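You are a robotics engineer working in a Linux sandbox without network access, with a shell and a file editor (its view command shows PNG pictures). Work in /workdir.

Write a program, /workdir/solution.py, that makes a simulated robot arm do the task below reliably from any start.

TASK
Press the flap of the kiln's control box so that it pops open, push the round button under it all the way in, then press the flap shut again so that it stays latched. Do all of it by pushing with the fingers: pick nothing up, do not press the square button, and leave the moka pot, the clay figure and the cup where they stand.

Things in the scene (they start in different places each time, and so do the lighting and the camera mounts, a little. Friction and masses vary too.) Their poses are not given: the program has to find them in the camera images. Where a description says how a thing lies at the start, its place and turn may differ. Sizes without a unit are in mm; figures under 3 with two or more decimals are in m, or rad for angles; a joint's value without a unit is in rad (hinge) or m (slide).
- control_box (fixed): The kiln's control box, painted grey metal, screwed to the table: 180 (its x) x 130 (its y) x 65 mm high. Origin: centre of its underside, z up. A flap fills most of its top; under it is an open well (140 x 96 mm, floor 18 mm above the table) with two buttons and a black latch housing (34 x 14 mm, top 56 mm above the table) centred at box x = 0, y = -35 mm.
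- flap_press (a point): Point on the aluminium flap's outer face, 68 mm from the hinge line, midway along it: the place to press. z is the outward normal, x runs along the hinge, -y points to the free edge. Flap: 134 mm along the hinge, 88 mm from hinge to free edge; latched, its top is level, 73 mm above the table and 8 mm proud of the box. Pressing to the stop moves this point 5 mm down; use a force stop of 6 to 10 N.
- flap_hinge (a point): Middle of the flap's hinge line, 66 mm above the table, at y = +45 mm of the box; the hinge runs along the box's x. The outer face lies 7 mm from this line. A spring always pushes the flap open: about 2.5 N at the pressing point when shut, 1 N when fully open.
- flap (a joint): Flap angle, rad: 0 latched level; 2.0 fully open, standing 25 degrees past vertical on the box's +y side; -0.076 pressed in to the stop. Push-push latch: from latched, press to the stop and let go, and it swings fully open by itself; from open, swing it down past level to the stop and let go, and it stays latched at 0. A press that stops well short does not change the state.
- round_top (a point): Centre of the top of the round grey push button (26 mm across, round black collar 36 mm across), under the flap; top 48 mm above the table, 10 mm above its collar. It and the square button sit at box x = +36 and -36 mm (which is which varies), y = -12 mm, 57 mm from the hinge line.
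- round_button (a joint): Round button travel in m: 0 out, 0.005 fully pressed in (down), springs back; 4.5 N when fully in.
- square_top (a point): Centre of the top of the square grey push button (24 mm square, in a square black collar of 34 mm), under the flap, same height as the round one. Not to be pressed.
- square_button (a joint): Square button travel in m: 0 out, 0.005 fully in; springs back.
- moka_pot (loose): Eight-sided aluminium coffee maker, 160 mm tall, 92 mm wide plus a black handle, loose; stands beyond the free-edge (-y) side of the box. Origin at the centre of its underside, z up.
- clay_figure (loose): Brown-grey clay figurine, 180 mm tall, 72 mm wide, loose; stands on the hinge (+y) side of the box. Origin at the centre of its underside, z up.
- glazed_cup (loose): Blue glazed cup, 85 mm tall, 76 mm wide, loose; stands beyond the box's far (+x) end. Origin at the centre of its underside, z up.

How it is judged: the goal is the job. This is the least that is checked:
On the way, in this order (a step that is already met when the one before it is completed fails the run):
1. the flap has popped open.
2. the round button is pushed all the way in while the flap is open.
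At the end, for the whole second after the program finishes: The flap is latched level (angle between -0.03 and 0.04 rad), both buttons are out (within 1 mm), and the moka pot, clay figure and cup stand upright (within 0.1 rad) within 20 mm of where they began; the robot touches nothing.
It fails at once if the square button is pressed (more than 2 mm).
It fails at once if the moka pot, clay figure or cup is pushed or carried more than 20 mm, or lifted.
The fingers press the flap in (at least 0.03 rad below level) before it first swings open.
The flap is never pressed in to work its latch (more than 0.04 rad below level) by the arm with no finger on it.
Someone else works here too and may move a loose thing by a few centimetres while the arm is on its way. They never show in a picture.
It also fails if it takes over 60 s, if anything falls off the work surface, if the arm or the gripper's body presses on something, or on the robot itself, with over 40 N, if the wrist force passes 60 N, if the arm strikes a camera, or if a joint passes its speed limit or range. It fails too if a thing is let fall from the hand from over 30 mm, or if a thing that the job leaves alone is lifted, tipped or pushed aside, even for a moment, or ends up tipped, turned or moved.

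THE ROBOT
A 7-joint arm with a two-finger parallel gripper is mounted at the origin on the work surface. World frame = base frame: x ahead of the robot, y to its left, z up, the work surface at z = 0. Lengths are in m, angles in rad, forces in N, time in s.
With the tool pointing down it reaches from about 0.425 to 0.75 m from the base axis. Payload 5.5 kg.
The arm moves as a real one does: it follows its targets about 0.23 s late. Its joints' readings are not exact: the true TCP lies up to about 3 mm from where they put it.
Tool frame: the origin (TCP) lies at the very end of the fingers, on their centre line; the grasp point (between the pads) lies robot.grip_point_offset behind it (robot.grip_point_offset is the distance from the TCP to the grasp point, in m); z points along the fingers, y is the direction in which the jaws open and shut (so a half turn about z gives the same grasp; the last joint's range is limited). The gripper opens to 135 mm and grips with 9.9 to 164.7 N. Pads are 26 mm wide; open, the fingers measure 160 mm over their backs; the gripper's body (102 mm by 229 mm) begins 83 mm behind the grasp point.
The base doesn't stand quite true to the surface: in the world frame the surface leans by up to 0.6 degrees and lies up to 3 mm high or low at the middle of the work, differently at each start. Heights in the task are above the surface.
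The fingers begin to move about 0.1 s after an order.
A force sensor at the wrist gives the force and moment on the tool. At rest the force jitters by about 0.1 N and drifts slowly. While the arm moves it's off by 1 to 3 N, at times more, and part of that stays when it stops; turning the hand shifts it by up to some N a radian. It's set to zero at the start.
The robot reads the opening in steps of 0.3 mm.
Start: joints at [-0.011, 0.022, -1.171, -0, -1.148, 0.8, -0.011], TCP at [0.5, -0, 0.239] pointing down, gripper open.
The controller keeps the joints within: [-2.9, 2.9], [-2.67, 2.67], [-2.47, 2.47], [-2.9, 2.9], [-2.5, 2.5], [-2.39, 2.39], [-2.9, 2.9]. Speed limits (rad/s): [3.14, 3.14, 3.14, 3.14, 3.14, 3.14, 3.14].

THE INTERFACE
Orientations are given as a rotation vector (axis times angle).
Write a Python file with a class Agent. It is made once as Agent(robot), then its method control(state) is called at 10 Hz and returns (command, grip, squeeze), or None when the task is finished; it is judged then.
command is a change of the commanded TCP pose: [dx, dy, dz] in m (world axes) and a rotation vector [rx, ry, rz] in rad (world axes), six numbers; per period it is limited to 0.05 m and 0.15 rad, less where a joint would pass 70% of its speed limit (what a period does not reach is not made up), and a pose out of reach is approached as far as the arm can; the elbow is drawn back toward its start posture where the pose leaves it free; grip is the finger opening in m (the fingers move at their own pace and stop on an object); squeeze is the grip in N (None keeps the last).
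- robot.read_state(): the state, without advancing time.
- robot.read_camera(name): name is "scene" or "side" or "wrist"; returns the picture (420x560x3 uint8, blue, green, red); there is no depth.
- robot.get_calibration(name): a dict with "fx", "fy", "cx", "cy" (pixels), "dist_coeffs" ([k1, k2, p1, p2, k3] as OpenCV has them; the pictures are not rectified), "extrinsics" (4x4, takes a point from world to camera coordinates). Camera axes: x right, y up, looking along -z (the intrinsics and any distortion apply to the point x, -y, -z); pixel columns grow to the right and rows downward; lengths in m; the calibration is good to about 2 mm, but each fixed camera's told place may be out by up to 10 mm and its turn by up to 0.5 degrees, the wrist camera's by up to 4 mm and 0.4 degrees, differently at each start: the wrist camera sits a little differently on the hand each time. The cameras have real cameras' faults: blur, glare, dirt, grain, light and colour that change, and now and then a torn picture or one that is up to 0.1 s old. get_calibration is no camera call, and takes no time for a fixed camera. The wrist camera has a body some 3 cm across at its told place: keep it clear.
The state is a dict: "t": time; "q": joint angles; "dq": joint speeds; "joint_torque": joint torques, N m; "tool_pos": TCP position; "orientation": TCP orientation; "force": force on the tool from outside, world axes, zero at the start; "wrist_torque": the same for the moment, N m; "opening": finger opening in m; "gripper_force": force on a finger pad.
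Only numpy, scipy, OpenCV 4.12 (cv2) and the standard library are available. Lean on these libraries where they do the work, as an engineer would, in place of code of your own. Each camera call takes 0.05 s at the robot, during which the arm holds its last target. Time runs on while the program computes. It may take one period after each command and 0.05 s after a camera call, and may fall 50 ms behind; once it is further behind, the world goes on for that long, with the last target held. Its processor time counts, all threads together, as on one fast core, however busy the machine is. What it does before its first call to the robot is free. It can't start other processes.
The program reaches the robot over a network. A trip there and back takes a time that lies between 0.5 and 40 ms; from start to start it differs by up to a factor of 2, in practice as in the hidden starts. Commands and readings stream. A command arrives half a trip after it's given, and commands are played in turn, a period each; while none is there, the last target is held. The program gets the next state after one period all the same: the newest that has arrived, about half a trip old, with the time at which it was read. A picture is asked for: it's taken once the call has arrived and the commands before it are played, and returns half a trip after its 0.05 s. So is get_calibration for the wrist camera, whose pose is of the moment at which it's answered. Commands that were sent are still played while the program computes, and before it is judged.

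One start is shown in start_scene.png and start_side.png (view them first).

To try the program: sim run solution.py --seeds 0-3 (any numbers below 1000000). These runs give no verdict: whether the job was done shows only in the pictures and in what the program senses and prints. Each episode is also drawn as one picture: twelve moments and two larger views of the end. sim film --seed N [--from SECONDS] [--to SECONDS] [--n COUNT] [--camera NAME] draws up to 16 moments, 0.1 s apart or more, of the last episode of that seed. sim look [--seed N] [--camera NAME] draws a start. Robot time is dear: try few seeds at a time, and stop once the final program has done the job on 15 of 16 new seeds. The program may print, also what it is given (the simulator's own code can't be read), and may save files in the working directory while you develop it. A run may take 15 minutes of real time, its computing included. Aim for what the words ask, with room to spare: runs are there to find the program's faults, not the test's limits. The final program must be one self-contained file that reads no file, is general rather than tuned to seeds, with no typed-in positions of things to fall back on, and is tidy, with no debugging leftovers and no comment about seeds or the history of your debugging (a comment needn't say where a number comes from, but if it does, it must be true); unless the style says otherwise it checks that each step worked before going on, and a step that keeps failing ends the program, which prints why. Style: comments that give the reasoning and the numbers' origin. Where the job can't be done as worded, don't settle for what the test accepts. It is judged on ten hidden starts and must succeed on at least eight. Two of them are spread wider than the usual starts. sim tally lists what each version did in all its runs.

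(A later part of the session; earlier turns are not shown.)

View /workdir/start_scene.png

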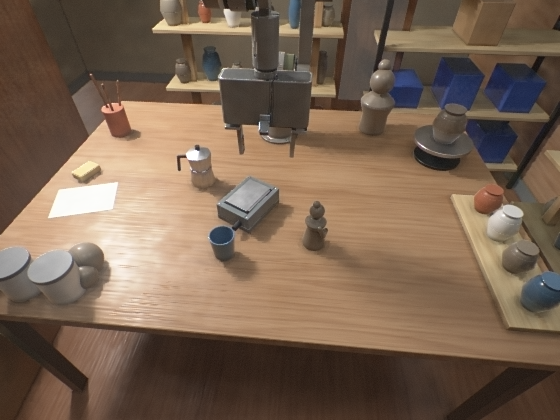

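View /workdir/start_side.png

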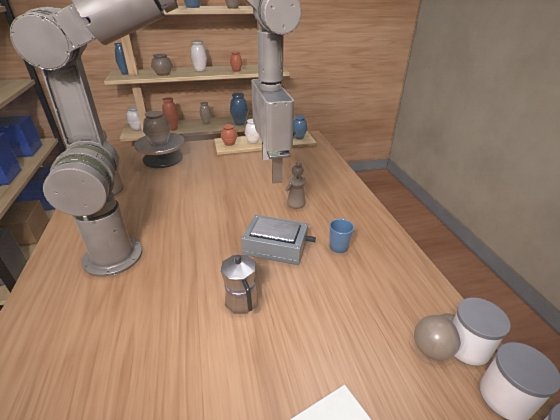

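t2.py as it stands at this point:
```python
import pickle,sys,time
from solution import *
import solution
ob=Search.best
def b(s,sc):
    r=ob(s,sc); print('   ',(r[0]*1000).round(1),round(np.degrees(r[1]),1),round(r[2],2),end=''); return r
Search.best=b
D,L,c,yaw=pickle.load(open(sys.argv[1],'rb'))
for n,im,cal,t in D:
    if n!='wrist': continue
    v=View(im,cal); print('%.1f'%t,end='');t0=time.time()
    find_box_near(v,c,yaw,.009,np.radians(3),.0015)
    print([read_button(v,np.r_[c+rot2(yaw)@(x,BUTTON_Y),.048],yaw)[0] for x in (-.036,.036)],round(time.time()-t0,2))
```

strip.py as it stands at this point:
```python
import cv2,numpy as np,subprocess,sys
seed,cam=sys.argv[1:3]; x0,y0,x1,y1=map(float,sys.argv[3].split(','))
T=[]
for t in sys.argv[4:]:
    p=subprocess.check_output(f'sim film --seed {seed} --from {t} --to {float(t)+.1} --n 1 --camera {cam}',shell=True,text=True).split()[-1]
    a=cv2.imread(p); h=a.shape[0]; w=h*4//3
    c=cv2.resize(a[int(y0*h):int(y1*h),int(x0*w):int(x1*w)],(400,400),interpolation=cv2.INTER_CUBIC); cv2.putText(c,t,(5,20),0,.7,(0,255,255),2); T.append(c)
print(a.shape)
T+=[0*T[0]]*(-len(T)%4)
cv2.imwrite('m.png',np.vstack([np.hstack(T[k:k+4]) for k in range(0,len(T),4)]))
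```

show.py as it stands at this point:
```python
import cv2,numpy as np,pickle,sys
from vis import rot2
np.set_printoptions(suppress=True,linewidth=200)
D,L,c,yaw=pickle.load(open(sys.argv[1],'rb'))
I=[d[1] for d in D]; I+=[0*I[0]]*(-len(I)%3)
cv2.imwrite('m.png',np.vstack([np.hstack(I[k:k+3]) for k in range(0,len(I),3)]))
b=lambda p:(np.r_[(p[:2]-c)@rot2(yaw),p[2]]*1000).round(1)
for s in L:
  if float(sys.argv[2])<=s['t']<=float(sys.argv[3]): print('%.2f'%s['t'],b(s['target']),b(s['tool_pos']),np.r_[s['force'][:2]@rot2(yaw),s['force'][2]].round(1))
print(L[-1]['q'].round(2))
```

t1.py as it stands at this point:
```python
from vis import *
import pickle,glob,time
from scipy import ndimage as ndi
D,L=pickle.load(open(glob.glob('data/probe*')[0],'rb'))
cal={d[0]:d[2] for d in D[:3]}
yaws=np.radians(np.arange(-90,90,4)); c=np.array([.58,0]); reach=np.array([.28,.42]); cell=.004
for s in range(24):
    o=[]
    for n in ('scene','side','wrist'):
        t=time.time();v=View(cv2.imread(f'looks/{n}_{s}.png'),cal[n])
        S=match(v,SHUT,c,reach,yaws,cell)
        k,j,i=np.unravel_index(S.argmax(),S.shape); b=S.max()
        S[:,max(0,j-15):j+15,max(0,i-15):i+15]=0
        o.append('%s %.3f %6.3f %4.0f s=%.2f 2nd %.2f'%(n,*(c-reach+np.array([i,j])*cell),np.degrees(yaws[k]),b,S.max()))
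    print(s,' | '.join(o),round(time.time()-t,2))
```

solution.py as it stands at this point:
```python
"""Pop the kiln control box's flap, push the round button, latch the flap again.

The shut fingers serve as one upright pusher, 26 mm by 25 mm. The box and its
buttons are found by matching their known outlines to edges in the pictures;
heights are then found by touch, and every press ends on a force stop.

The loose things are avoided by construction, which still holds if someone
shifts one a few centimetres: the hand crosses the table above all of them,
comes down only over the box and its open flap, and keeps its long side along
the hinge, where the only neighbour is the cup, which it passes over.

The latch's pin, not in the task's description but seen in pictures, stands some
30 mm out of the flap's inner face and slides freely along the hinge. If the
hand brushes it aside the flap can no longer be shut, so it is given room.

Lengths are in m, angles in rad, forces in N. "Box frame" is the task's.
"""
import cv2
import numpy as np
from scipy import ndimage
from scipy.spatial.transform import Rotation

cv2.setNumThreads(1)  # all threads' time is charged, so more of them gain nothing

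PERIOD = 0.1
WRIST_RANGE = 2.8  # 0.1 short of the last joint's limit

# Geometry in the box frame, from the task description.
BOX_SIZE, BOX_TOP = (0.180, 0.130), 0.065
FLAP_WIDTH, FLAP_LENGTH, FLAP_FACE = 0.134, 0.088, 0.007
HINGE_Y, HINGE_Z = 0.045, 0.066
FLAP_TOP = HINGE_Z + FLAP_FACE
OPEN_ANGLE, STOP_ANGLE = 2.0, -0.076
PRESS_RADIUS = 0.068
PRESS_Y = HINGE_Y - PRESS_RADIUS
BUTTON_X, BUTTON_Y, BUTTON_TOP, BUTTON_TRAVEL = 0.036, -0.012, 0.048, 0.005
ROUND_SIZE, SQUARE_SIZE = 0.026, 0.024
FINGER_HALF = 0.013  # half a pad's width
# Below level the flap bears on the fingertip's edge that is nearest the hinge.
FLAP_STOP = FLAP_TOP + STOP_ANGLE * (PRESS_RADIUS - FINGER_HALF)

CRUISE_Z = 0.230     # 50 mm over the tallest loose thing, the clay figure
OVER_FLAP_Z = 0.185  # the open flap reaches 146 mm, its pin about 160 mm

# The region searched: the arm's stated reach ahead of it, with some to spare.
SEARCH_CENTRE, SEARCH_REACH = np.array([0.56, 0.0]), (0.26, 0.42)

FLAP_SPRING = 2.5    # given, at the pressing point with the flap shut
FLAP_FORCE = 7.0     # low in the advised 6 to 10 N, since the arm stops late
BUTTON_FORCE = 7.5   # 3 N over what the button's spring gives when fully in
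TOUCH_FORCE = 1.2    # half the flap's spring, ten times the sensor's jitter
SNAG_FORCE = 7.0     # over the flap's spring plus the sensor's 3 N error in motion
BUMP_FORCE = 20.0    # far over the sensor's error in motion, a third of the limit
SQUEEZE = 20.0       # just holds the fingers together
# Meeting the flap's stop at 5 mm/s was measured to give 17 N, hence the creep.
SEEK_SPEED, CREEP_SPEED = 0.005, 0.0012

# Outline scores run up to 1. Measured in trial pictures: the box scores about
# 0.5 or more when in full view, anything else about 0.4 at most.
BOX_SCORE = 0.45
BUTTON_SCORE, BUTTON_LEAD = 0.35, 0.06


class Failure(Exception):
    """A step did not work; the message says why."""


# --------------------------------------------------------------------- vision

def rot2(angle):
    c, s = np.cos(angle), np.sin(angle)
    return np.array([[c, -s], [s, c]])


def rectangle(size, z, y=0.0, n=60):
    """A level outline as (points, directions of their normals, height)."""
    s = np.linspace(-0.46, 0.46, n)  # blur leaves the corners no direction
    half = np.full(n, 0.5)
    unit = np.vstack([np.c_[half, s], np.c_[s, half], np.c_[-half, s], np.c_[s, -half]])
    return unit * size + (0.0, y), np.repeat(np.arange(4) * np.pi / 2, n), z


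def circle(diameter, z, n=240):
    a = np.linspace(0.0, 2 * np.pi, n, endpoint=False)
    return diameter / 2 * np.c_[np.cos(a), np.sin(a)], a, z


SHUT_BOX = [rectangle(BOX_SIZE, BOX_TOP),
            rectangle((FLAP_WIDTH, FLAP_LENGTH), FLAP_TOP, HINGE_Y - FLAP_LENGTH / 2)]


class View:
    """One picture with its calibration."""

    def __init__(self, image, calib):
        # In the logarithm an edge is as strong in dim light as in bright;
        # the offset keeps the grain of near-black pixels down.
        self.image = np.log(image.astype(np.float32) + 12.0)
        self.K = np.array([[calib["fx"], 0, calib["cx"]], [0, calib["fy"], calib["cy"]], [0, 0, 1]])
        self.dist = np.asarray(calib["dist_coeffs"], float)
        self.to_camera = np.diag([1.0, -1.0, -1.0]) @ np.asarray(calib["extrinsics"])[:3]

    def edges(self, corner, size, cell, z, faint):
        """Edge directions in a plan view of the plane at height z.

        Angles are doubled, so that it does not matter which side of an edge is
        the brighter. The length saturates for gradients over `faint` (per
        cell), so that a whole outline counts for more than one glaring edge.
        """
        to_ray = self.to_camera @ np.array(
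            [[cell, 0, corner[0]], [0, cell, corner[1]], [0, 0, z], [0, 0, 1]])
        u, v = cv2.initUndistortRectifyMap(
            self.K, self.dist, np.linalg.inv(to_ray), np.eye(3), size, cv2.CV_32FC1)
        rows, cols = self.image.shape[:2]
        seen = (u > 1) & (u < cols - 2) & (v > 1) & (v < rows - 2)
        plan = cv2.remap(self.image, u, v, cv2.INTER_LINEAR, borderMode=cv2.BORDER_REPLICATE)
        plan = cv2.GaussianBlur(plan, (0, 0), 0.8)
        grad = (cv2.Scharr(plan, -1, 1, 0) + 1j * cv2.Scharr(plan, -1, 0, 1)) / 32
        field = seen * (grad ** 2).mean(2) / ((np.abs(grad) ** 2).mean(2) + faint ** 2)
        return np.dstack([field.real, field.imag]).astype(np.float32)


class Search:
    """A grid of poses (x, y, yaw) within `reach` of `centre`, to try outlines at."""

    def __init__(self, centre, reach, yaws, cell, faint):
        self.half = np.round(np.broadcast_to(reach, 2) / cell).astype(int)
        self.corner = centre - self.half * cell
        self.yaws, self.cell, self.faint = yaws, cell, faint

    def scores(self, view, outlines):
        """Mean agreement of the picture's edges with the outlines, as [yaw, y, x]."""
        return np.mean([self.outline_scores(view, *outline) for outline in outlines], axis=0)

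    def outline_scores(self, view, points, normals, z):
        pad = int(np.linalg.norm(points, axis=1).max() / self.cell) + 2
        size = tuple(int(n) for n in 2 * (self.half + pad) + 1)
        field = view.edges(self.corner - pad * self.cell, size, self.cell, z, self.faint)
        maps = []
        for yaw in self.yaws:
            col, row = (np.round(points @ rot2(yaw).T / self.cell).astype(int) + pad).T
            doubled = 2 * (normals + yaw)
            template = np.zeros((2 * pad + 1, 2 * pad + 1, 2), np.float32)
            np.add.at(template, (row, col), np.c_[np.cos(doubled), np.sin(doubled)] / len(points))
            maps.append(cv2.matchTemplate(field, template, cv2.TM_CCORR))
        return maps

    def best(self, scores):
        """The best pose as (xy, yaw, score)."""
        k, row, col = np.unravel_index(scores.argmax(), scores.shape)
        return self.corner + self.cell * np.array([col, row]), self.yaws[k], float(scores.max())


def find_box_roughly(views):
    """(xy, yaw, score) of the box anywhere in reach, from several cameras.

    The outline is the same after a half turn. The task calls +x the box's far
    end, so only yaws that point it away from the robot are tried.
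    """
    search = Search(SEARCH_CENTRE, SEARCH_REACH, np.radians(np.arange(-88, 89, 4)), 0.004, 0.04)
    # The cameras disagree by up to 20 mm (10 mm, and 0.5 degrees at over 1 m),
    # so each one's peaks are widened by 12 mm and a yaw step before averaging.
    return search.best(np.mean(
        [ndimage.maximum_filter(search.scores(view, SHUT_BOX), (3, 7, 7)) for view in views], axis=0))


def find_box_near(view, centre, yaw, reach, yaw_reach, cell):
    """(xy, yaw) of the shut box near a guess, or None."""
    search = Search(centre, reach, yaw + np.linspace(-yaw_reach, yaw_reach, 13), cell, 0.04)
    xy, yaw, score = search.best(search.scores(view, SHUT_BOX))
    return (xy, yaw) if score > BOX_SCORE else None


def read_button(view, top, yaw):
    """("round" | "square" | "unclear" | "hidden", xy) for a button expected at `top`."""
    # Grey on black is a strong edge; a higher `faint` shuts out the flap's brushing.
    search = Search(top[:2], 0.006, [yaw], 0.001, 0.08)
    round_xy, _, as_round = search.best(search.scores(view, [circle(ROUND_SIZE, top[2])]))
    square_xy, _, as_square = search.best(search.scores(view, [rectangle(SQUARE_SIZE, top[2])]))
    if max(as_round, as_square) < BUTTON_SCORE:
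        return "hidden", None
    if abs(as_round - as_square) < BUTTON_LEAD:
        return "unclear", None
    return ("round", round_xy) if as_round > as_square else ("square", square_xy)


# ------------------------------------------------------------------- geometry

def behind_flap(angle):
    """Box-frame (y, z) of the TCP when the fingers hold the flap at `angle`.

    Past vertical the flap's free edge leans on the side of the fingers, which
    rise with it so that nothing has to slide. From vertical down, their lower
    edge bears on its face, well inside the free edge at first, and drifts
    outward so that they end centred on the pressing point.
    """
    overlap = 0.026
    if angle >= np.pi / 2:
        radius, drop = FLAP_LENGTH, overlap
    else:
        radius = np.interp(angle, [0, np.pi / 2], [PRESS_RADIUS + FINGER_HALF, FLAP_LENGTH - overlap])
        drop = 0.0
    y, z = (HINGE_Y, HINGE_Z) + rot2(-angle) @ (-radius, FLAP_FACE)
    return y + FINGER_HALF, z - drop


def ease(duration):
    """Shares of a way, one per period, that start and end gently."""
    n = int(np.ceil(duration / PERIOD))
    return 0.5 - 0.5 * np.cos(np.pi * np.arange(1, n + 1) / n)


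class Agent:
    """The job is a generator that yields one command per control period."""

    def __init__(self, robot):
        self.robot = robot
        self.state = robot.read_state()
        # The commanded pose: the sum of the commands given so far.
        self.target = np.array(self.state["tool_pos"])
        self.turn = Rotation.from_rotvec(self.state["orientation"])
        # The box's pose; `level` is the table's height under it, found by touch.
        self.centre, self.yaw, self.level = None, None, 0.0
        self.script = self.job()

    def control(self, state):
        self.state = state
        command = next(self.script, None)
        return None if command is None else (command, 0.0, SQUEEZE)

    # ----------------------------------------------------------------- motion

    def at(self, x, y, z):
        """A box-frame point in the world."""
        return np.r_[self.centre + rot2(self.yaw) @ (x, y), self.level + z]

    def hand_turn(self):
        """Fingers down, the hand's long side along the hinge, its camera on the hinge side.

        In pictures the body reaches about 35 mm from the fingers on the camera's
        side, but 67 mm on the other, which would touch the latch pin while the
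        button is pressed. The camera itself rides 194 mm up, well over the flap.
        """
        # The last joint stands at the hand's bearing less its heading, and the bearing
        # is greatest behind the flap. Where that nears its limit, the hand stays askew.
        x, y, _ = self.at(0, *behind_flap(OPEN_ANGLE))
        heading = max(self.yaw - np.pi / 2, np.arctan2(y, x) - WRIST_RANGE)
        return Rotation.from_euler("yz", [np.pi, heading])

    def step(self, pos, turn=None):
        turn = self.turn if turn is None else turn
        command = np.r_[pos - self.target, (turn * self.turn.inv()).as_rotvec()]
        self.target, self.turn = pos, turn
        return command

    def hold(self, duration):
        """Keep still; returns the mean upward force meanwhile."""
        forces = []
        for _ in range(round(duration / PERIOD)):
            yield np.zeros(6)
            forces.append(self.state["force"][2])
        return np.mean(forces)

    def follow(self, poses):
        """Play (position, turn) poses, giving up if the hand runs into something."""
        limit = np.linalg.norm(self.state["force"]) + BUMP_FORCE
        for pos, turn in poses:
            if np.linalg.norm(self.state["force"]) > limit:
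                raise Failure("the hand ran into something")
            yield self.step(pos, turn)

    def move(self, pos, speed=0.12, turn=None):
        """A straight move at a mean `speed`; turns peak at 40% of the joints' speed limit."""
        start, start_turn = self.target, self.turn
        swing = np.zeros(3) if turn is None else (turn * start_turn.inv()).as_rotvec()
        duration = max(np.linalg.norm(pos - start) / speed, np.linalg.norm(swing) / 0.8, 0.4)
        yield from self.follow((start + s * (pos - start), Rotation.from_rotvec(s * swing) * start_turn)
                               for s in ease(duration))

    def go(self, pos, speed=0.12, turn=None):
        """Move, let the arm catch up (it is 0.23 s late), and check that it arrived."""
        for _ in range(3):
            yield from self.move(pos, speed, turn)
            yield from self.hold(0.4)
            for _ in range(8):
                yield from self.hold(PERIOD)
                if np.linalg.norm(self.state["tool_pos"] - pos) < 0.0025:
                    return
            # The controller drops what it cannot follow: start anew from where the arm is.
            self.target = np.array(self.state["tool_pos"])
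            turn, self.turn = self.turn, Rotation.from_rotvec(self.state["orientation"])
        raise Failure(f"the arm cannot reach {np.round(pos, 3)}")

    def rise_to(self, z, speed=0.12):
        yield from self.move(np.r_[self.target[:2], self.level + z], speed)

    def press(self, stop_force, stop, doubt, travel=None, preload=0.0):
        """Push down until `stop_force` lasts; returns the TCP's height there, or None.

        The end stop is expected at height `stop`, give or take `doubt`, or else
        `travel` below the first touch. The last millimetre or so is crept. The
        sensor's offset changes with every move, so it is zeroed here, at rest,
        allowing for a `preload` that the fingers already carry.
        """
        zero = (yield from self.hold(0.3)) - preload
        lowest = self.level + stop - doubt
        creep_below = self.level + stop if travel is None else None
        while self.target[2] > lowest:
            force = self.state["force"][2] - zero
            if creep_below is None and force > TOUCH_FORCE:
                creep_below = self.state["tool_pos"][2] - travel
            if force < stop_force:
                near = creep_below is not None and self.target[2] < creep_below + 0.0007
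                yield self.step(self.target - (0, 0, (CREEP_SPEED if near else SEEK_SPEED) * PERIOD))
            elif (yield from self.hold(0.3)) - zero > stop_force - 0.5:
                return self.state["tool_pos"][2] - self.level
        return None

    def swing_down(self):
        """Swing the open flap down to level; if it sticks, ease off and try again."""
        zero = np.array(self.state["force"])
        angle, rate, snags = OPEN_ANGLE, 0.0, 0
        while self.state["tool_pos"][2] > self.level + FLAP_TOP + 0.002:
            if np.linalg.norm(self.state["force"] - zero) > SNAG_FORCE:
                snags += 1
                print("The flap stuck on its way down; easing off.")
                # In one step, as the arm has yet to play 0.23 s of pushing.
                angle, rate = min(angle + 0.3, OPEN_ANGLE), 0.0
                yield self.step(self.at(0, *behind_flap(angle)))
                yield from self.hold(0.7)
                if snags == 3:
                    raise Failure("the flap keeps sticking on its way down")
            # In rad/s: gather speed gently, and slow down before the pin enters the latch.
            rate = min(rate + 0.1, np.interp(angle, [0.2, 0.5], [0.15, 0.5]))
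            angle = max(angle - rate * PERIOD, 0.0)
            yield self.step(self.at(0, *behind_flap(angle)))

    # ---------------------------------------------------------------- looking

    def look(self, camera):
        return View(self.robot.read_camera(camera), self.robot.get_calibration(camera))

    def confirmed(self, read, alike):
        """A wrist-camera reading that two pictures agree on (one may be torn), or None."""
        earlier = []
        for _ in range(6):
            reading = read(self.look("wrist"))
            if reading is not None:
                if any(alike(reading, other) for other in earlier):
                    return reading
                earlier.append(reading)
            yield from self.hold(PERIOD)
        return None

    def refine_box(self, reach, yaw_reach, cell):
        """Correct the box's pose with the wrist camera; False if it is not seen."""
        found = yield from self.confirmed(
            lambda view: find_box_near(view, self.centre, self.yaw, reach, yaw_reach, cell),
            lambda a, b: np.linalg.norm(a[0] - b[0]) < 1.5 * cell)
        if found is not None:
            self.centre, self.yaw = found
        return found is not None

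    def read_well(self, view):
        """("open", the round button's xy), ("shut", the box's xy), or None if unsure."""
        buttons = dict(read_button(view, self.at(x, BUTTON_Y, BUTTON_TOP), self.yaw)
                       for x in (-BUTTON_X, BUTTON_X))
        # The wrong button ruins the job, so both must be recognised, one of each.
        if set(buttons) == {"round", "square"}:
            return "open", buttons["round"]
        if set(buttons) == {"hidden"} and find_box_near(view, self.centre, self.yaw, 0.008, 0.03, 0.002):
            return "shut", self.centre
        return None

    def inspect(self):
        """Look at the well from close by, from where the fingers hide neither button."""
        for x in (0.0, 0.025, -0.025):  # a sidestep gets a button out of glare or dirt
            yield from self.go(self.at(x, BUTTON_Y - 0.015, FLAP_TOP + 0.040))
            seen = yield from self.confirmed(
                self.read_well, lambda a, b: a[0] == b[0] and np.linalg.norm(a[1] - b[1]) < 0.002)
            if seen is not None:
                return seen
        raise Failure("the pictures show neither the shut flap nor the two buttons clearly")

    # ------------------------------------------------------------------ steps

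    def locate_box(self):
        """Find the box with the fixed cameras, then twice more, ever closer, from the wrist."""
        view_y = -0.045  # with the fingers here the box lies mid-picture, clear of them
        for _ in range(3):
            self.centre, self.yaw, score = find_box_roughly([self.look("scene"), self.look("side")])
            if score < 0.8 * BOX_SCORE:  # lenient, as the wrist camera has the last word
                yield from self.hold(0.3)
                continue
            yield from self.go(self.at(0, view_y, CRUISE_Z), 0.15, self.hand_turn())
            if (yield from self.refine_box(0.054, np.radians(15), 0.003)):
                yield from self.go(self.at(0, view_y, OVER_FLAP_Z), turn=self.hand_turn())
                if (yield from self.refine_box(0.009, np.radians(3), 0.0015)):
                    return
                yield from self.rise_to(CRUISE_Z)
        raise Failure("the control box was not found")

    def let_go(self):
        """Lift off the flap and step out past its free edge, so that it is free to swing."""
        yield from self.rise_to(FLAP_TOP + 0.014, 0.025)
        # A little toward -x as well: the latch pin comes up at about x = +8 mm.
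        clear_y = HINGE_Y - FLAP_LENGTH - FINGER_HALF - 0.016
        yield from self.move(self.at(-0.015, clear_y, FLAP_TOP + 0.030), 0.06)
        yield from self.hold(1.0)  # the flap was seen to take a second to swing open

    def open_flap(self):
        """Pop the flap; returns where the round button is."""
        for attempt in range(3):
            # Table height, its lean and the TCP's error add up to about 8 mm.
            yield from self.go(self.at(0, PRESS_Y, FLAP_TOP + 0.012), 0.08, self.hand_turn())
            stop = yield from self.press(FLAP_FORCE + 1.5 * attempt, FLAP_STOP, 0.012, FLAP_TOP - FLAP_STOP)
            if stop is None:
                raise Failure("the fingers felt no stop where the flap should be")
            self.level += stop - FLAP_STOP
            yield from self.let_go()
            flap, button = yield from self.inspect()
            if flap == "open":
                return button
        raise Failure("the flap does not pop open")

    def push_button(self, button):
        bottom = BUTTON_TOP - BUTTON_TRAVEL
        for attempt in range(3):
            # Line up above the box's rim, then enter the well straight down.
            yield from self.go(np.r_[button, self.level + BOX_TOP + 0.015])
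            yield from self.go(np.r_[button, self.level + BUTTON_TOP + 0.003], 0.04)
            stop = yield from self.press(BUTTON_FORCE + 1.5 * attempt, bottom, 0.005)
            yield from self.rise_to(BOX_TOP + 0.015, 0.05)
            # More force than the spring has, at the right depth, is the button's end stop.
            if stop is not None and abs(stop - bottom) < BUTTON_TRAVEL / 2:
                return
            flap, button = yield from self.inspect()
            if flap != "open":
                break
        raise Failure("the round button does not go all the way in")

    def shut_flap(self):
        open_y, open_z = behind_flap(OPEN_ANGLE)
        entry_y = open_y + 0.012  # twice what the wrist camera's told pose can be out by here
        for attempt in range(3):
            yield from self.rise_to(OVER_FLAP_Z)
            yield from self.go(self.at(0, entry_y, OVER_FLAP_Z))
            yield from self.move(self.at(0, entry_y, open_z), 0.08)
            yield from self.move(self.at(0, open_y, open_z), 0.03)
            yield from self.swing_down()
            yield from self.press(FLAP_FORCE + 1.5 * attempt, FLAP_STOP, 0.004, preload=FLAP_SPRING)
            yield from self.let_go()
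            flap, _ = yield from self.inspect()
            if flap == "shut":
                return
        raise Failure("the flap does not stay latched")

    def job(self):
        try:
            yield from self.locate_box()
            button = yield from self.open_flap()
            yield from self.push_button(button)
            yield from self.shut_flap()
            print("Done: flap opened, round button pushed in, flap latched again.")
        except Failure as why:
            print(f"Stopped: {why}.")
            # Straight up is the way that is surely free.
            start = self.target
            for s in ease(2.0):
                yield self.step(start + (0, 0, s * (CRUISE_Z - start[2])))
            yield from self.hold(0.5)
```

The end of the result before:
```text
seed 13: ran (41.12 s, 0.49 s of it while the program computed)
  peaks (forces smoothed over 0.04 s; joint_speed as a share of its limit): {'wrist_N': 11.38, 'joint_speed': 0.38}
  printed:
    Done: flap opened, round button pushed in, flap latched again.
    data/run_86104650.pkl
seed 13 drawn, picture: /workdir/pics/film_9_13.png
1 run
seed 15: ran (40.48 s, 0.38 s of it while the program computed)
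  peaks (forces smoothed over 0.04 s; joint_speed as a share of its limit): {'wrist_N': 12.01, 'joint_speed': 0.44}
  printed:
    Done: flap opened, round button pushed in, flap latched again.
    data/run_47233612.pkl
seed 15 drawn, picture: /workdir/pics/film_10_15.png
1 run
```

```bash
cd /workdir; for f in 86104650 47233612; do python3 t2.py data/run_$f.pkl; done;  python3 strip.py 13 scene 0.42,0.42,0.60,0.66 15.5 19 21.5 24.6; cp m.png m1.png; python3 show.py data/run_47233612.pkl 30 36 | awk 'NR%2==0'
```

View /workdir/m.png

View /workdir/m1.png

```text
3.9    [659.  27.] -32.0 0.85    [616.1  35.4] -32.0 0.01    [617.1  35.4] -32.0 0.01    [681.2  -4.8] -32.0 0.0    [679.2  -3.8] -32.0 0.0['hidden', 'hidden'] 0.05
4.0    [659.  27.] -32.0 0.85    [616.1  36.4] -32.0 0.01    [617.1  35.4] -32.0 0.01    [679.2  -3.8] -32.0 0.0    [683.2  -5.8] -32.0 0.0['hidden', 'hidden'] 0.05
5.1    [659.   28.5] -32.0 0.85    [621.1  31.4] -32.0 0.01    [620.1  31.4] -32.0 0.01    [679.2  -4.8] -32.0 0.01    [680.2  -5.8] -32.0 0.01['hidden', 'hidden'] 0.05
5.3    [659.   28.5] -32.0 0.85    [616.1  34.4] -32.0 0.01    [616.1  34.4] -32.0 0.01    [681.2  -5.8] -32.0 0.01    [681.2  -5.8] -32.0 0.01['hidden', 'hidden'] 0.05
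16.5    [660.5  30. ] -31.5 0.68    [622.1  37.4] -32.0 0.59    [622.1  37.4] -32.0 0.77    [683.2  -0.8] -32.0 0.84    [684.2  -0.8] -32.0 0.45['square', 'round'] 0.05
16.7    [660.5  30. ] -31.5 0.68    [622.1  37.4] -32.0 0.59    [622.1  37.4] -32.0 0.77    [683.2  -0.8] -32.0 0.84    [684.2  -0.8] -32.0 0.44['square', 'round'] 0.05
39.5    [659.   28.5] -32.0 0.76    [619.1  32.4] -32.0 0.02    [620.1  32.4] -32.0 0.03    [678.2   5.2] -32.0 0.01    [683.2   4.2] -32.0 0.0['hidden', 'hidden'] 0.05
39.7    [659.   28.5] -32.0 0.77    [620.1  31.4] -32.0 0.02    [621.1  31.4] -32.0 0.03    [677.2   3.2] -32.0 0.02    [677.2   3.2] -32.0 0.02['hidden', 'hidden'] 0.06
3.6    [468.  158.5] -24.0 0.77    [424.2 162. ] -23.0 0.0    [425.2 161. ] -23.0 0.01    [490.4 125.9] -23.0 0.0    [490.4 125.9] -23.0 0.0['hidden', 'hidden'] 0.1
3.8    [468.  158.5] -24.0 0.77    [426.2 161. ] -23.0 0.0    [425.2 161. ] -23.0 0.01    [490.4 125.9] -23.0 0.0    [490.4 125.9] -23.0 0.0['hidden', 'hidden'] 0.09
4.8    [468. 157.] -23.0 0.76    [425.2 163. ] -23.0 0.0    [435.2 159. ] -23.0 0.01    [501.4 137.9] -23.0 0.0    [497.4 129.9] -23.0 0.0['hidden', 'hidden'] 0.09
5.0    [468. 157.] -23.0 0.76    [425.2 163. ] -23.0 0.0    [430.2 161. ] -23.0 0.01    [499.4 137.9] -23.0 0.0    [498.4 129.9] -23.0 0.0['hidden', 'hidden'] 0.09
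16.3    [469.5 160. ] -23.5 0.64    [431.2 162. ] -23.0 0.82    [431.2 162. ] -23.0 0.44    [497.4 133.9] -23.0 0.53    [497.4 133.9] -23.0 0.7['round', 'square'] 0.08
16.6    [469.5 160. ] -23.5 0.64    [431.2 162. ] -23.0 0.82    [430.2 162. ] -23.0 0.44    [497.4 133.9] -23.0 0.54    [497.4 133.9] -23.0 0.7['round', 'square'] 0.09
38.9    [469.5 160. ] -23.5 0.72    [436.2 155. ] -23.0 0.0    [435.2 156. ] -23.0 0.01    [499.4 132.9] -23.0 0.01    [502.4 137.9] -23.0 0.0['hidden', 'hidden'] 0.09
39.1    [469.5 158.5] -23.5 0.71    [430.2 166. ] -23.0 0.01    [431.2 166. ] -23.0 0.01    [501.4 133.9] -23.0 0.01    [502.4 137.9] -23.0 0.0['hidden', 'hidden'] 0.08
(450, 1200, 3)
30.16 [ -0.  -12.5  94.4] [  0.1  -7.6 100.9] [0.6 1.1 1.3]
30.36 [ -0.  -14.9  90.5] [  0.1 -11.3  96. ] [0.7 1.  1.3]
30.56 [ -0.  -16.6  87.3] [ -0.2 -14.2  91.9] [0.9 0.6 1.1]
30.76 [ -0.  -17.8  84.8] [ -0.6 -16.3  88.5] [1.  0.9 1.5]
30.96 [ -0.  -18.8  82.5] [ -1.  -18.   85.7] [1.3 0.5 1.8]
31.16 [ -0.  -19.7  80.3] [ -0.9 -18.9  83.4] [-1.3  0.3  1.8]
31.36 [  0.  -20.5  78. ] [ -0.5 -19.6  81.2] [-1.  -0.4  2.3]
31.56 [ -0.  -21.3  75.7] [ -0.1 -20.1  79. ] [-1.  -0.1  2.1]
31.76 [  0.  -22.1  73.3] [  0.2 -20.7  76.7] [-0.8  0.4  2. ]
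31.96 [ -0.  -22.7  70.9] [  0.3 -21.3  74.4] [-0.2  0.8  1.9]
32.16 [  0.  -23.   69.6] [  0.4 -21.9  72. ] [0.7 1.  2.1]
32.36 [  0.  -23.   69.6] [  0.3 -22.4  70.6] [0.9 0.6 1.8]
32.56 [  0.  -23.   69.6] [  0.4 -22.7  70.3] [-0.3  1.1  2.5]
32.76 [  0.  -23.   68.6] [  0.5 -23.1  70.1] [1.6 1.  2.5]
32.96 [  0.  -23.   67.6] [  0.5 -23.2  69.5] [ 1.9 -0.4  2.6]
33.16 [  0.  -23.   66.6] [  0.5 -23.2  68.7] [ 2.1 -1.9  3.2]
33.36 [  0. -23.  66.] [  0.5 -23.2  67.9] [ 2.5 -2.9  3.1]
33.56 [  0.  -23.   65.8] [  0.5 -23.2  67.2] [ 1.4 -3.7  3.4]
33.76 [  0.  -23.   65.5] [  0.5 -23.2  67. ] [ 1.4 -4.   3.2]
33.96 [  0.  -23.   65.3] [  0.5 -23.2  66.7] [-0.2 -4.3  3.2]
34.16 [  0.  -23.   65.1] [  0.5 -23.1  66.5] [-0.9 -3.9  3.2]
34.36 [  0.  -23.   64.8] [  0.5 -23.1  66.4] [-0.7 -4.1  3.3]
34.56 [  0.  -23.   64.6] [  0.5 -23.1  66.2] [-0.6 -4.2  3.2]
34.76 [  0.  -23.   64.3] [  0.9 -22.8  65.9] [-2.  -3.3  3.8]
34.96 [  0.  -23.   64.2] [  0.9 -22.8  65.4] [-3.  -4.6 10.8]
35.16 [  0.  -23.   64.2] [  0.9 -22.8  65.4] [-3.  -4.8 11. ]
35.36 [  0.  -23.   67.1] [  0.9 -22.8  65.4] [-2.9 -4.8 11. ]
35.56 [  0.  -23.   73.9] [  0.9 -22.8  65.4] [-3.1 -4.8 11.1]
35.76 [  0.  -23.   80.8] [  2.1 -21.8  67.5] [-0.9 -1.6  1.4]
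35.96 [  0.  -23.   83.6] [  1.  -22.7  75.1] [-0.1 -0.9 -0.1]
```

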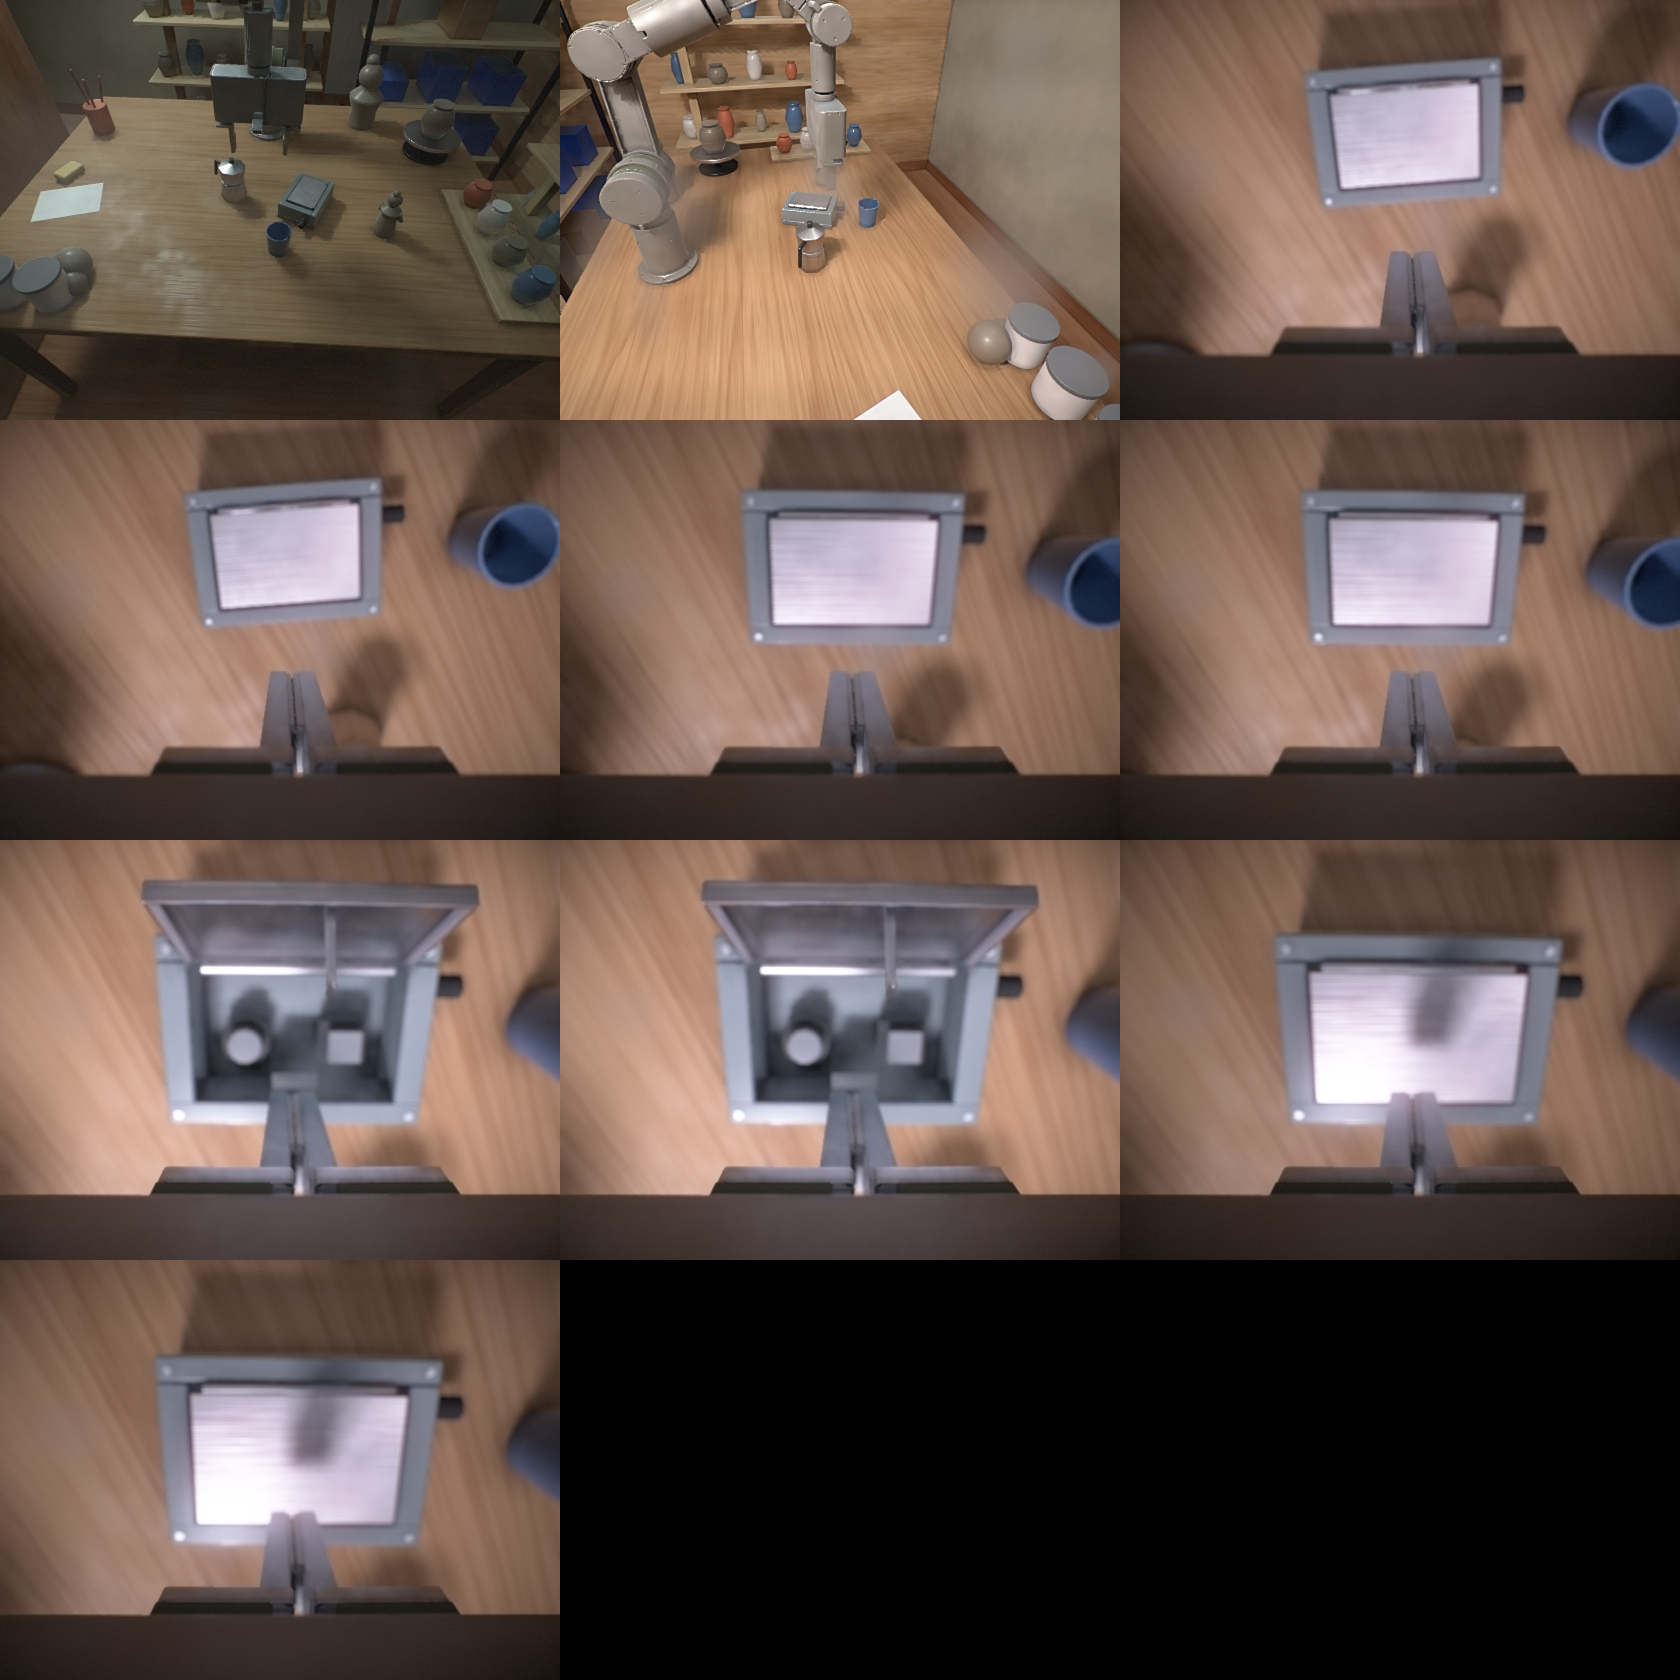

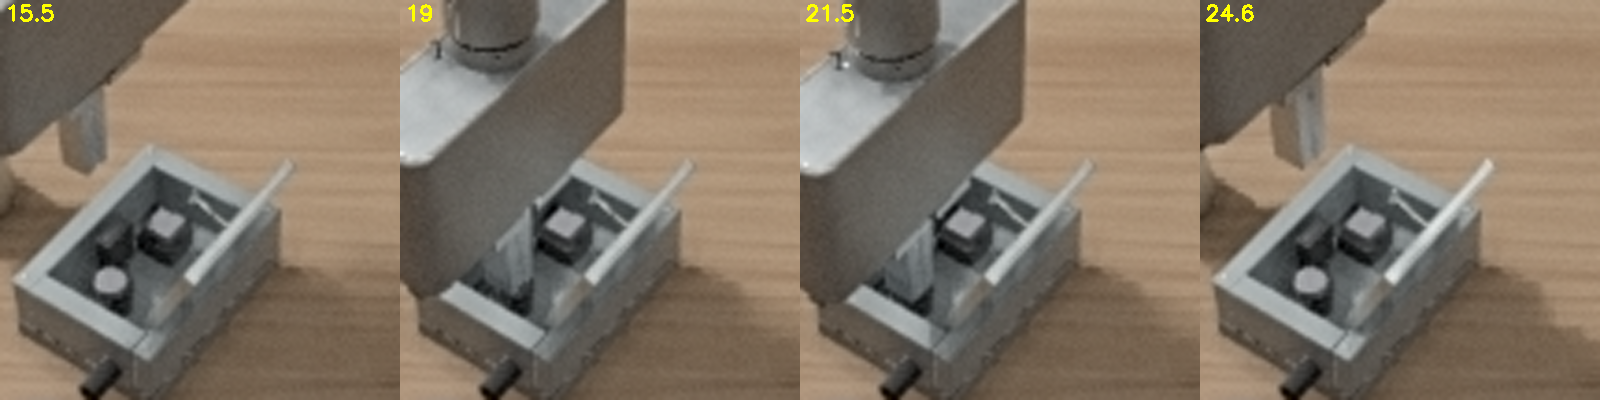

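```bash
cd /workdir; python3 - <<'E'
s=open('solution.py').read()
i=s.index("    def swing_down"); j=s.index("    # ---------------------------------------------------------------- looking")
s=s[:i]+'''    def swing_down(self):
        """Swing the open flap down to level; if it sticks, ease off and try again."""
        zero = np.array(self.state["force"])
        angle, rate, snags = OPEN_ANGLE, 0.0, 0
        # The target stops at level; counting on keeps the force watched till the arm is there.
        while angle > -0.05:
            if np.linalg.norm(self.state["force"] - zero) > SNAG_FORCE:
                print("The flap stuck on its way down; easing off.")
                # In one step, as the arm has yet to play 0.23 s of pushing.
                angle, rate, snags = min(angle + 0.3, OPEN_ANGLE), 0.0, snags + 1
                yield self.step(self.at(0, *behind_flap(angle)))
                yield from self.hold(0.7)
                if snags == 3:
                    raise Failure("the flap keeps sticking on its way down")
            # In rad/s: gather speed gently, and slow down before the pin enters the latch.
            rate = min(rate + 0.1, np.interp(angle, [0.2, 0.5], [0.15, 0.5]))
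            angle -= rate * PERIOD
            yield self.step(self.at(0, *behind_flap(max(angle, 0.0))))

'''+s[j:]
s=s.replace("            stop = yield from self.press(FLAP_FORCE + 1.5 * attempt, FLAP_STOP, 0.012, FLAP_TOP - FLAP_STOP)","            stop = yield from self.press(FLAP_FORCE + RETRY_FORCE * attempt, FLAP_STOP, 0.012,\n                                         travel=FLAP_TOP - FLAP_STOP)")
s=s.replace("FLAP_STOP, 0.004, preload","FLAP_STOP, 0.004,\n                                  preload").replace("1.5 * attempt","RETRY_FORCE * attempt")
s=s.replace("TOUCH_FORCE = 1.2 ","RETRY_FORCE = 1.5    # added per retry, so the flap's third try uses the advised 10 N\nTOUCH_FORCE = 1.2 ")
open('solution.py','w').write(s)
E
cat > scan.py <<'E'
import subprocess,pickle,glob,os
from solution import *
D,L=pickle.load(open(glob.glob('data/probe*')[0],'rb'))
out=[]
for s in range(200,330):
    p=subprocess.check_output(f'sim look --seed {s} --camera scene',shell=True,text=True).split()[-1]
    im=cv2.imread(p); cv2.imwrite(f'looks/scene_{s}.png',im)
    c,y,sc=find_box_roughly([View(im,D[0][2])]); c=c+.012; y+=.07
    b=c+rot2(y)@(0,.113)
    out.append((s,*c,np.degrees(y),sc,np.linalg.norm(c),np.linalg.norm(b),np.degrees(np.arctan2(b[1],b[0])-y)))
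o=np.array(out); np.set_printoptions(suppress=True,precision=3,linewidth=150)
for k,n in enumerate('x y yaw score r rb q7'.split(),1):
    a=o[o[:,k].argsort()]; print(n); print(a[[0,1,-2,-1]])
E
python3 scan.py; sed -n 215,460p solution.py
```

```text
x
[[239.      0.408  -0.18    0.011   0.617   0.446   0.413  -9.337]
 [246.      0.412  -0.108  12.011   0.634   0.426   0.388 -11.638]
 [315.      0.656   0.112  -7.989   0.732   0.665   0.708  26.424]
 [260.      0.668  -0.032 -35.989   0.569   0.669   0.737  40.616]]
y
[[239.      0.408  -0.18    0.011   0.617   0.446   0.413  -9.337]
 [215.      0.584  -0.168  28.011   0.643   0.608   0.535 -35.334]
 [257.      0.5     0.176  12.011   0.715   0.53    0.556  19.009]
 [238.      0.528   0.216  -7.989   0.633   0.57    0.635  39.083]]
yaw
[[285.      0.536  -0.14  -55.989   0.769   0.554   0.634  49.036]
 [242.      0.5     0.076 -51.989   0.638   0.506   0.607  65.872]
 [284.      0.648  -0.116  36.011   0.595   0.658   0.582 -38.432]
 [326.      0.568   0.08   44.011   0.625   0.574   0.515 -25.775]]
score
[[244.      0.468  -0.068 -19.989   0.467   0.473   0.508  24.3  ]
 [308.      0.504   0.076 -11.989   0.513   0.51    0.559  31.465]
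 [289.      0.5    -0.112 -39.989   0.808   0.512   0.573  37.447]
 [221.      0.436  -0.008  24.011   0.863   0.436   0.401 -10.291]]
r
[[246.      0.412  -0.108  12.011   0.634   0.426   0.388 -11.638]
 [221.      0.436  -0.008  24.011   0.863   0.436   0.401 -10.291]
 [315.      0.656   0.112  -7.989   0.732   0.665   0.708  26.424]
 [260.      0.668  -0.032 -35.989   0.569   0.669   0.737  40.616]]
rb
[[246.      0.412  -0.108  12.011   0.634   0.426   0.388 -11.638]
 [221.      0.436  -0.008  24.011   0.863   0.436   0.401 -10.291]
 [283.      0.648  -0.012 -43.989   0.609   0.648   0.73   49.438]
 [260.      0.668  -0.032 -35.989   0.569   0.669   0.737  40.616]]
q7
[[284.      0.648  -0.116  36.011   0.595   0.658   0.582 -38.432]
 [215.      0.584  -0.168  28.011   0.643   0.608   0.535 -35.334]
 [251.      0.544   0.06  -39.989   0.706   0.547   0.634  53.361]
 [242.      0.5     0.076 -51.989   0.638   0.506   0.607  65.872]]
    """The job is a generator that yields one command per control period."""

    def __init__(self, robot):
        self.robot = robot
        self.state = robot.read_state()
        # The commanded pose: the sum of the commands given so far.
        self.target = np.array(self.state["tool_pos"])
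        self.turn = Rotation.from_rotvec(self.state["orientation"])
        # The box's pose; `level` is the table's height under it, found by touch.
        self.centre, self.yaw, self.level = None, None, 0.0
        self.script = self.job()

    def control(self, state):
        self.state = state
        command = next(self.script, None)
        return None if command is None else (command, 0.0, SQUEEZE)

    # ----------------------------------------------------------------- motion

    def at(self, x, y, z):
        """A box-frame point in the world."""
        return np.r_[self.centre + rot2(self.yaw) @ (x, y), self.level + z]

    def hand_turn(self):
        """Fingers down, the hand's long side along the hinge, its camera on the hinge side.

        In pictures the body reaches about 35 mm from the fingers on the camera's
        side, but 67 mm on the other, which would touch the latch pin while the
        button is pressed. The camera itself rides 194 mm up, well over the flap.
        """
        # The last joint stands at the hand's bearing less its heading, and the bearing
        # is greatest behind the flap. Where that nears its limit, the hand stays askew.
        x, y, _ = self.at(0, *behind_flap(OPEN_ANGLE))
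        heading = max(self.yaw - np.pi / 2, np.arctan2(y, x) - WRIST_RANGE)
        return Rotation.from_euler("yz", [np.pi, heading])

    def step(self, pos, turn=None):
        turn = self.turn if turn is None else turn
        command = np.r_[pos - self.target, (turn * self.turn.inv()).as_rotvec()]
        self.target, self.turn = pos, turn
        return command

    def hold(self, duration):
        """Keep still; returns the mean upward force meanwhile."""
        forces = []
        for _ in range(round(duration / PERIOD)):
            yield np.zeros(6)
            forces.append(self.state["force"][2])
        return np.mean(forces)

    def follow(self, poses):
        """Play (position, turn) poses, giving up if the hand runs into something."""
        limit = np.linalg.norm(self.state["force"]) + BUMP_FORCE
        for pos, turn in poses:
            if np.linalg.norm(self.state["force"]) > limit:
                raise Failure("the hand ran into something")
            yield self.step(pos, turn)

    def move(self, pos, speed=0.12, turn=None):
        """A straight move at a mean `speed`; turns peak at 40% of the joints' speed limit."""
        start, start_turn = self.target, self.turn
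        swing = np.zeros(3) if turn is None else (turn * start_turn.inv()).as_rotvec()
        duration = max(np.linalg.norm(pos - start) / speed, np.linalg.norm(swing) / 0.8, 0.4)
        yield from self.follow((start + s * (pos - start), Rotation.from_rotvec(s * swing) * start_turn)
                               for s in ease(duration))

    def go(self, pos, speed=0.12, turn=None):
        """Move, let the arm catch up (it is 0.23 s late), and check that it arrived."""
        for _ in range(3):
            yield from self.move(pos, speed, turn)
            yield from self.hold(0.4)
            for _ in range(8):
                yield from self.hold(PERIOD)
                if np.linalg.norm(self.state["tool_pos"] - pos) < 0.0025:
                    return
            # The controller drops what it cannot follow: start anew from where the arm is.
            self.target = np.array(self.state["tool_pos"])
            turn, self.turn = self.turn, Rotation.from_rotvec(self.state["orientation"])
        raise Failure(f"the arm cannot reach {np.round(pos, 3)}")

    def rise_to(self, z, speed=0.12):
        yield from self.move(np.r_[self.target[:2], self.level + z], speed)

    def press(self, stop_force, stop, doubt, travel=None, preload=0.0):
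        """Push down until `stop_force` lasts; returns the TCP's height there, or None.

        The end stop is expected at height `stop`, give or take `doubt`, or else
        `travel` below the first touch. The last millimetre or so is crept. The
        sensor's offset changes with every move, so it is zeroed here, at rest,
        allowing for a `preload` that the fingers already carry.
        """
        zero = (yield from self.hold(0.3)) - preload
        lowest = self.level + stop - doubt
        creep_below = self.level + stop if travel is None else None
        while self.target[2] > lowest:
            force = self.state["force"][2] - zero
            if creep_below is None and force > TOUCH_FORCE:
                creep_below = self.state["tool_pos"][2] - travel
            if force < stop_force:
                near = creep_below is not None and self.target[2] < creep_below + 0.0007
                yield self.step(self.target - (0, 0, (CREEP_SPEED if near else SEEK_SPEED) * PERIOD))
            elif (yield from self.hold(0.3)) - zero > stop_force - 0.5:
                return self.state["tool_pos"][2] - self.level
        return None

    def swing_down(self):
        """Swing the open flap down to level; if it sticks, ease off and try again."""
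        zero = np.array(self.state["force"])
        angle, rate, snags = OPEN_ANGLE, 0.0, 0
        # The target stops at level; counting on keeps the force watched till the arm is there.
        while angle > -0.05:
            if np.linalg.norm(self.state["force"] - zero) > SNAG_FORCE:
                print("The flap stuck on its way down; easing off.")
                # In one step, as the arm has yet to play 0.23 s of pushing.
                angle, rate, snags = min(angle + 0.3, OPEN_ANGLE), 0.0, snags + 1
                yield self.step(self.at(0, *behind_flap(angle)))
                yield from self.hold(0.7)
                if snags == 3:
                    raise Failure("the flap keeps sticking on its way down")
            # In rad/s: gather speed gently, and slow down before the pin enters the latch.
            rate = min(rate + 0.1, np.interp(angle, [0.2, 0.5], [0.15, 0.5]))
            angle -= rate * PERIOD
            yield self.step(self.at(0, *behind_flap(max(angle, 0.0))))

    # ---------------------------------------------------------------- looking

    def look(self, camera):
        return View(self.robot.read_camera(camera), self.robot.get_calibration(camera))

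    def confirmed(self, read, alike):
        """A wrist-camera reading that two pictures agree on (one may be torn), or None."""
        earlier = []
        for _ in range(6):
            reading = read(self.look("wrist"))
            if reading is not None:
                if any(alike(reading, other) for other in earlier):
                    return reading
                earlier.append(reading)
            yield from self.hold(PERIOD)
        return None

    def refine_box(self, reach, yaw_reach, cell):
        """Correct the box's pose with the wrist camera; False if it is not seen."""
        found = yield from self.confirmed(
            lambda view: find_box_near(view, self.centre, self.yaw, reach, yaw_reach, cell),
            lambda a, b: np.linalg.norm(a[0] - b[0]) < 1.5 * cell)
        if found is not None:
            self.centre, self.yaw = found
        return found is not None

    def read_well(self, view):
        """("open", the round button's xy), ("shut", the box's xy), or None if unsure."""
        buttons = dict(read_button(view, self.at(x, BUTTON_Y, BUTTON_TOP), self.yaw)
                       for x in (-BUTTON_X, BUTTON_X))
        # The wrong button ruins the job, so both must be recognised, one of each.
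        if set(buttons) == {"round", "square"}:
            return "open", buttons["round"]
        if set(buttons) == {"hidden"} and find_box_near(view, self.centre, self.yaw, 0.008, 0.03, 0.002):
            return "shut", self.centre
        return None

    def inspect(self):
        """Look at the well from close by, from where the fingers hide neither button."""
        for x in (0.0, 0.025, -0.025):  # a sidestep gets a button out of glare or dirt
            yield from self.go(self.at(x, BUTTON_Y - 0.015, FLAP_TOP + 0.040))
            seen = yield from self.confirmed(
                self.read_well, lambda a, b: a[0] == b[0] and np.linalg.norm(a[1] - b[1]) < 0.002)
            if seen is not None:
                return seen
        raise Failure("the pictures show neither the shut flap nor the two buttons clearly")

    # ------------------------------------------------------------------ steps

    def locate_box(self):
        """Find the box with the fixed cameras, then twice more, ever closer, from the wrist."""
        view_y = -0.045  # with the fingers here the box lies mid-picture, clear of them
        for _ in range(3):
            self.centre, self.yaw, score = find_box_roughly([self.look("scene"), self.look("side")])
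            if score < 0.8 * BOX_SCORE:  # lenient, as the wrist camera has the last word
                yield from self.hold(0.3)
                continue
            yield from self.go(self.at(0, view_y, CRUISE_Z), 0.15, self.hand_turn())
            if (yield from self.refine_box(0.054, np.radians(15), 0.003)):
                yield from self.go(self.at(0, view_y, OVER_FLAP_Z), turn=self.hand_turn())
                if (yield from self.refine_box(0.009, np.radians(3), 0.0015)):
                    return
                yield from self.rise_to(CRUISE_Z)
        raise Failure("the control box was not found")

    def let_go(self):
        """Lift off the flap and step out past its free edge, so that it is free to swing."""
        yield from self.rise_to(FLAP_TOP + 0.014, 0.025)
        # A little toward -x as well: the latch pin comes up at about x = +8 mm.
        clear_y = HINGE_Y - FLAP_LENGTH - FINGER_HALF - 0.016
        yield from self.move(self.at(-0.015, clear_y, FLAP_TOP + 0.030), 0.06)
        yield from self.hold(1.0)  # the flap was seen to take a second to swing open

    def open_flap(self):
        """Pop the flap; returns where the round button is."""
        for attempt in range(3):
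            # Table height, its lean and the TCP's error add up to about 8 mm.
            yield from self.go(self.at(0, PRESS_Y, FLAP_TOP + 0.012), 0.08, self.hand_turn())
            stop = yield from self.press(FLAP_FORCE + RETRY_FORCE * attempt, FLAP_STOP, 0.012,
                                         travel=FLAP_TOP - FLAP_STOP)
            if stop is None:
                raise Failure("the fingers felt no stop where the flap should be")
            self.level += stop - FLAP_STOP
            yield from self.let_go()
            flap, button = yield from self.inspect()
            if flap == "open":
                return button
        raise Failure("the flap does not pop open")

    def push_button(self, button):
        bottom = BUTTON_TOP - BUTTON_TRAVEL
        for attempt in range(3):
            # Line up above the box's rim, then enter the well straight down.
            yield from self.go(np.r_[button, self.level + BOX_TOP + 0.015])
            yield from self.go(np.r_[button, self.level + BUTTON_TOP + 0.003], 0.04)
            stop = yield from self.press(BUTTON_FORCE + RETRY_FORCE * attempt, bottom, 0.005)
            yield from self.rise_to(BOX_TOP + 0.015, 0.05)
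            # More force than the spring has, at the right depth, is the button's end stop.
            if stop is not None and abs(stop - bottom) < BUTTON_TRAVEL / 2:
                return
            flap, button = yield from self.inspect()
            if flap != "open":
                break
        raise Failure("the round button does not go all the way in")

    def shut_flap(self):
        open_y, open_z = behind_flap(OPEN_ANGLE)
        entry_y = open_y + 0.012  # twice what the wrist camera's told pose can be out by here
        for attempt in range(3):
            yield from self.rise_to(OVER_FLAP_Z)
            yield from self.go(self.at(0, entry_y, OVER_FLAP_Z))
            yield from self.move(self.at(0, entry_y, open_z), 0.08)
            yield from self.move(self.at(0, open_y, open_z), 0.03)
            yield from self.swing_down()
            yield from self.press(FLAP_FORCE + RETRY_FORCE * attempt, FLAP_STOP, 0.004,
                                  preload=FLAP_SPRING)
            yield from self.let_go()
            flap, _ = yield from self.inspect()
            if flap == "shut":
                return
        raise Failure("the flap does not stay latched")
```

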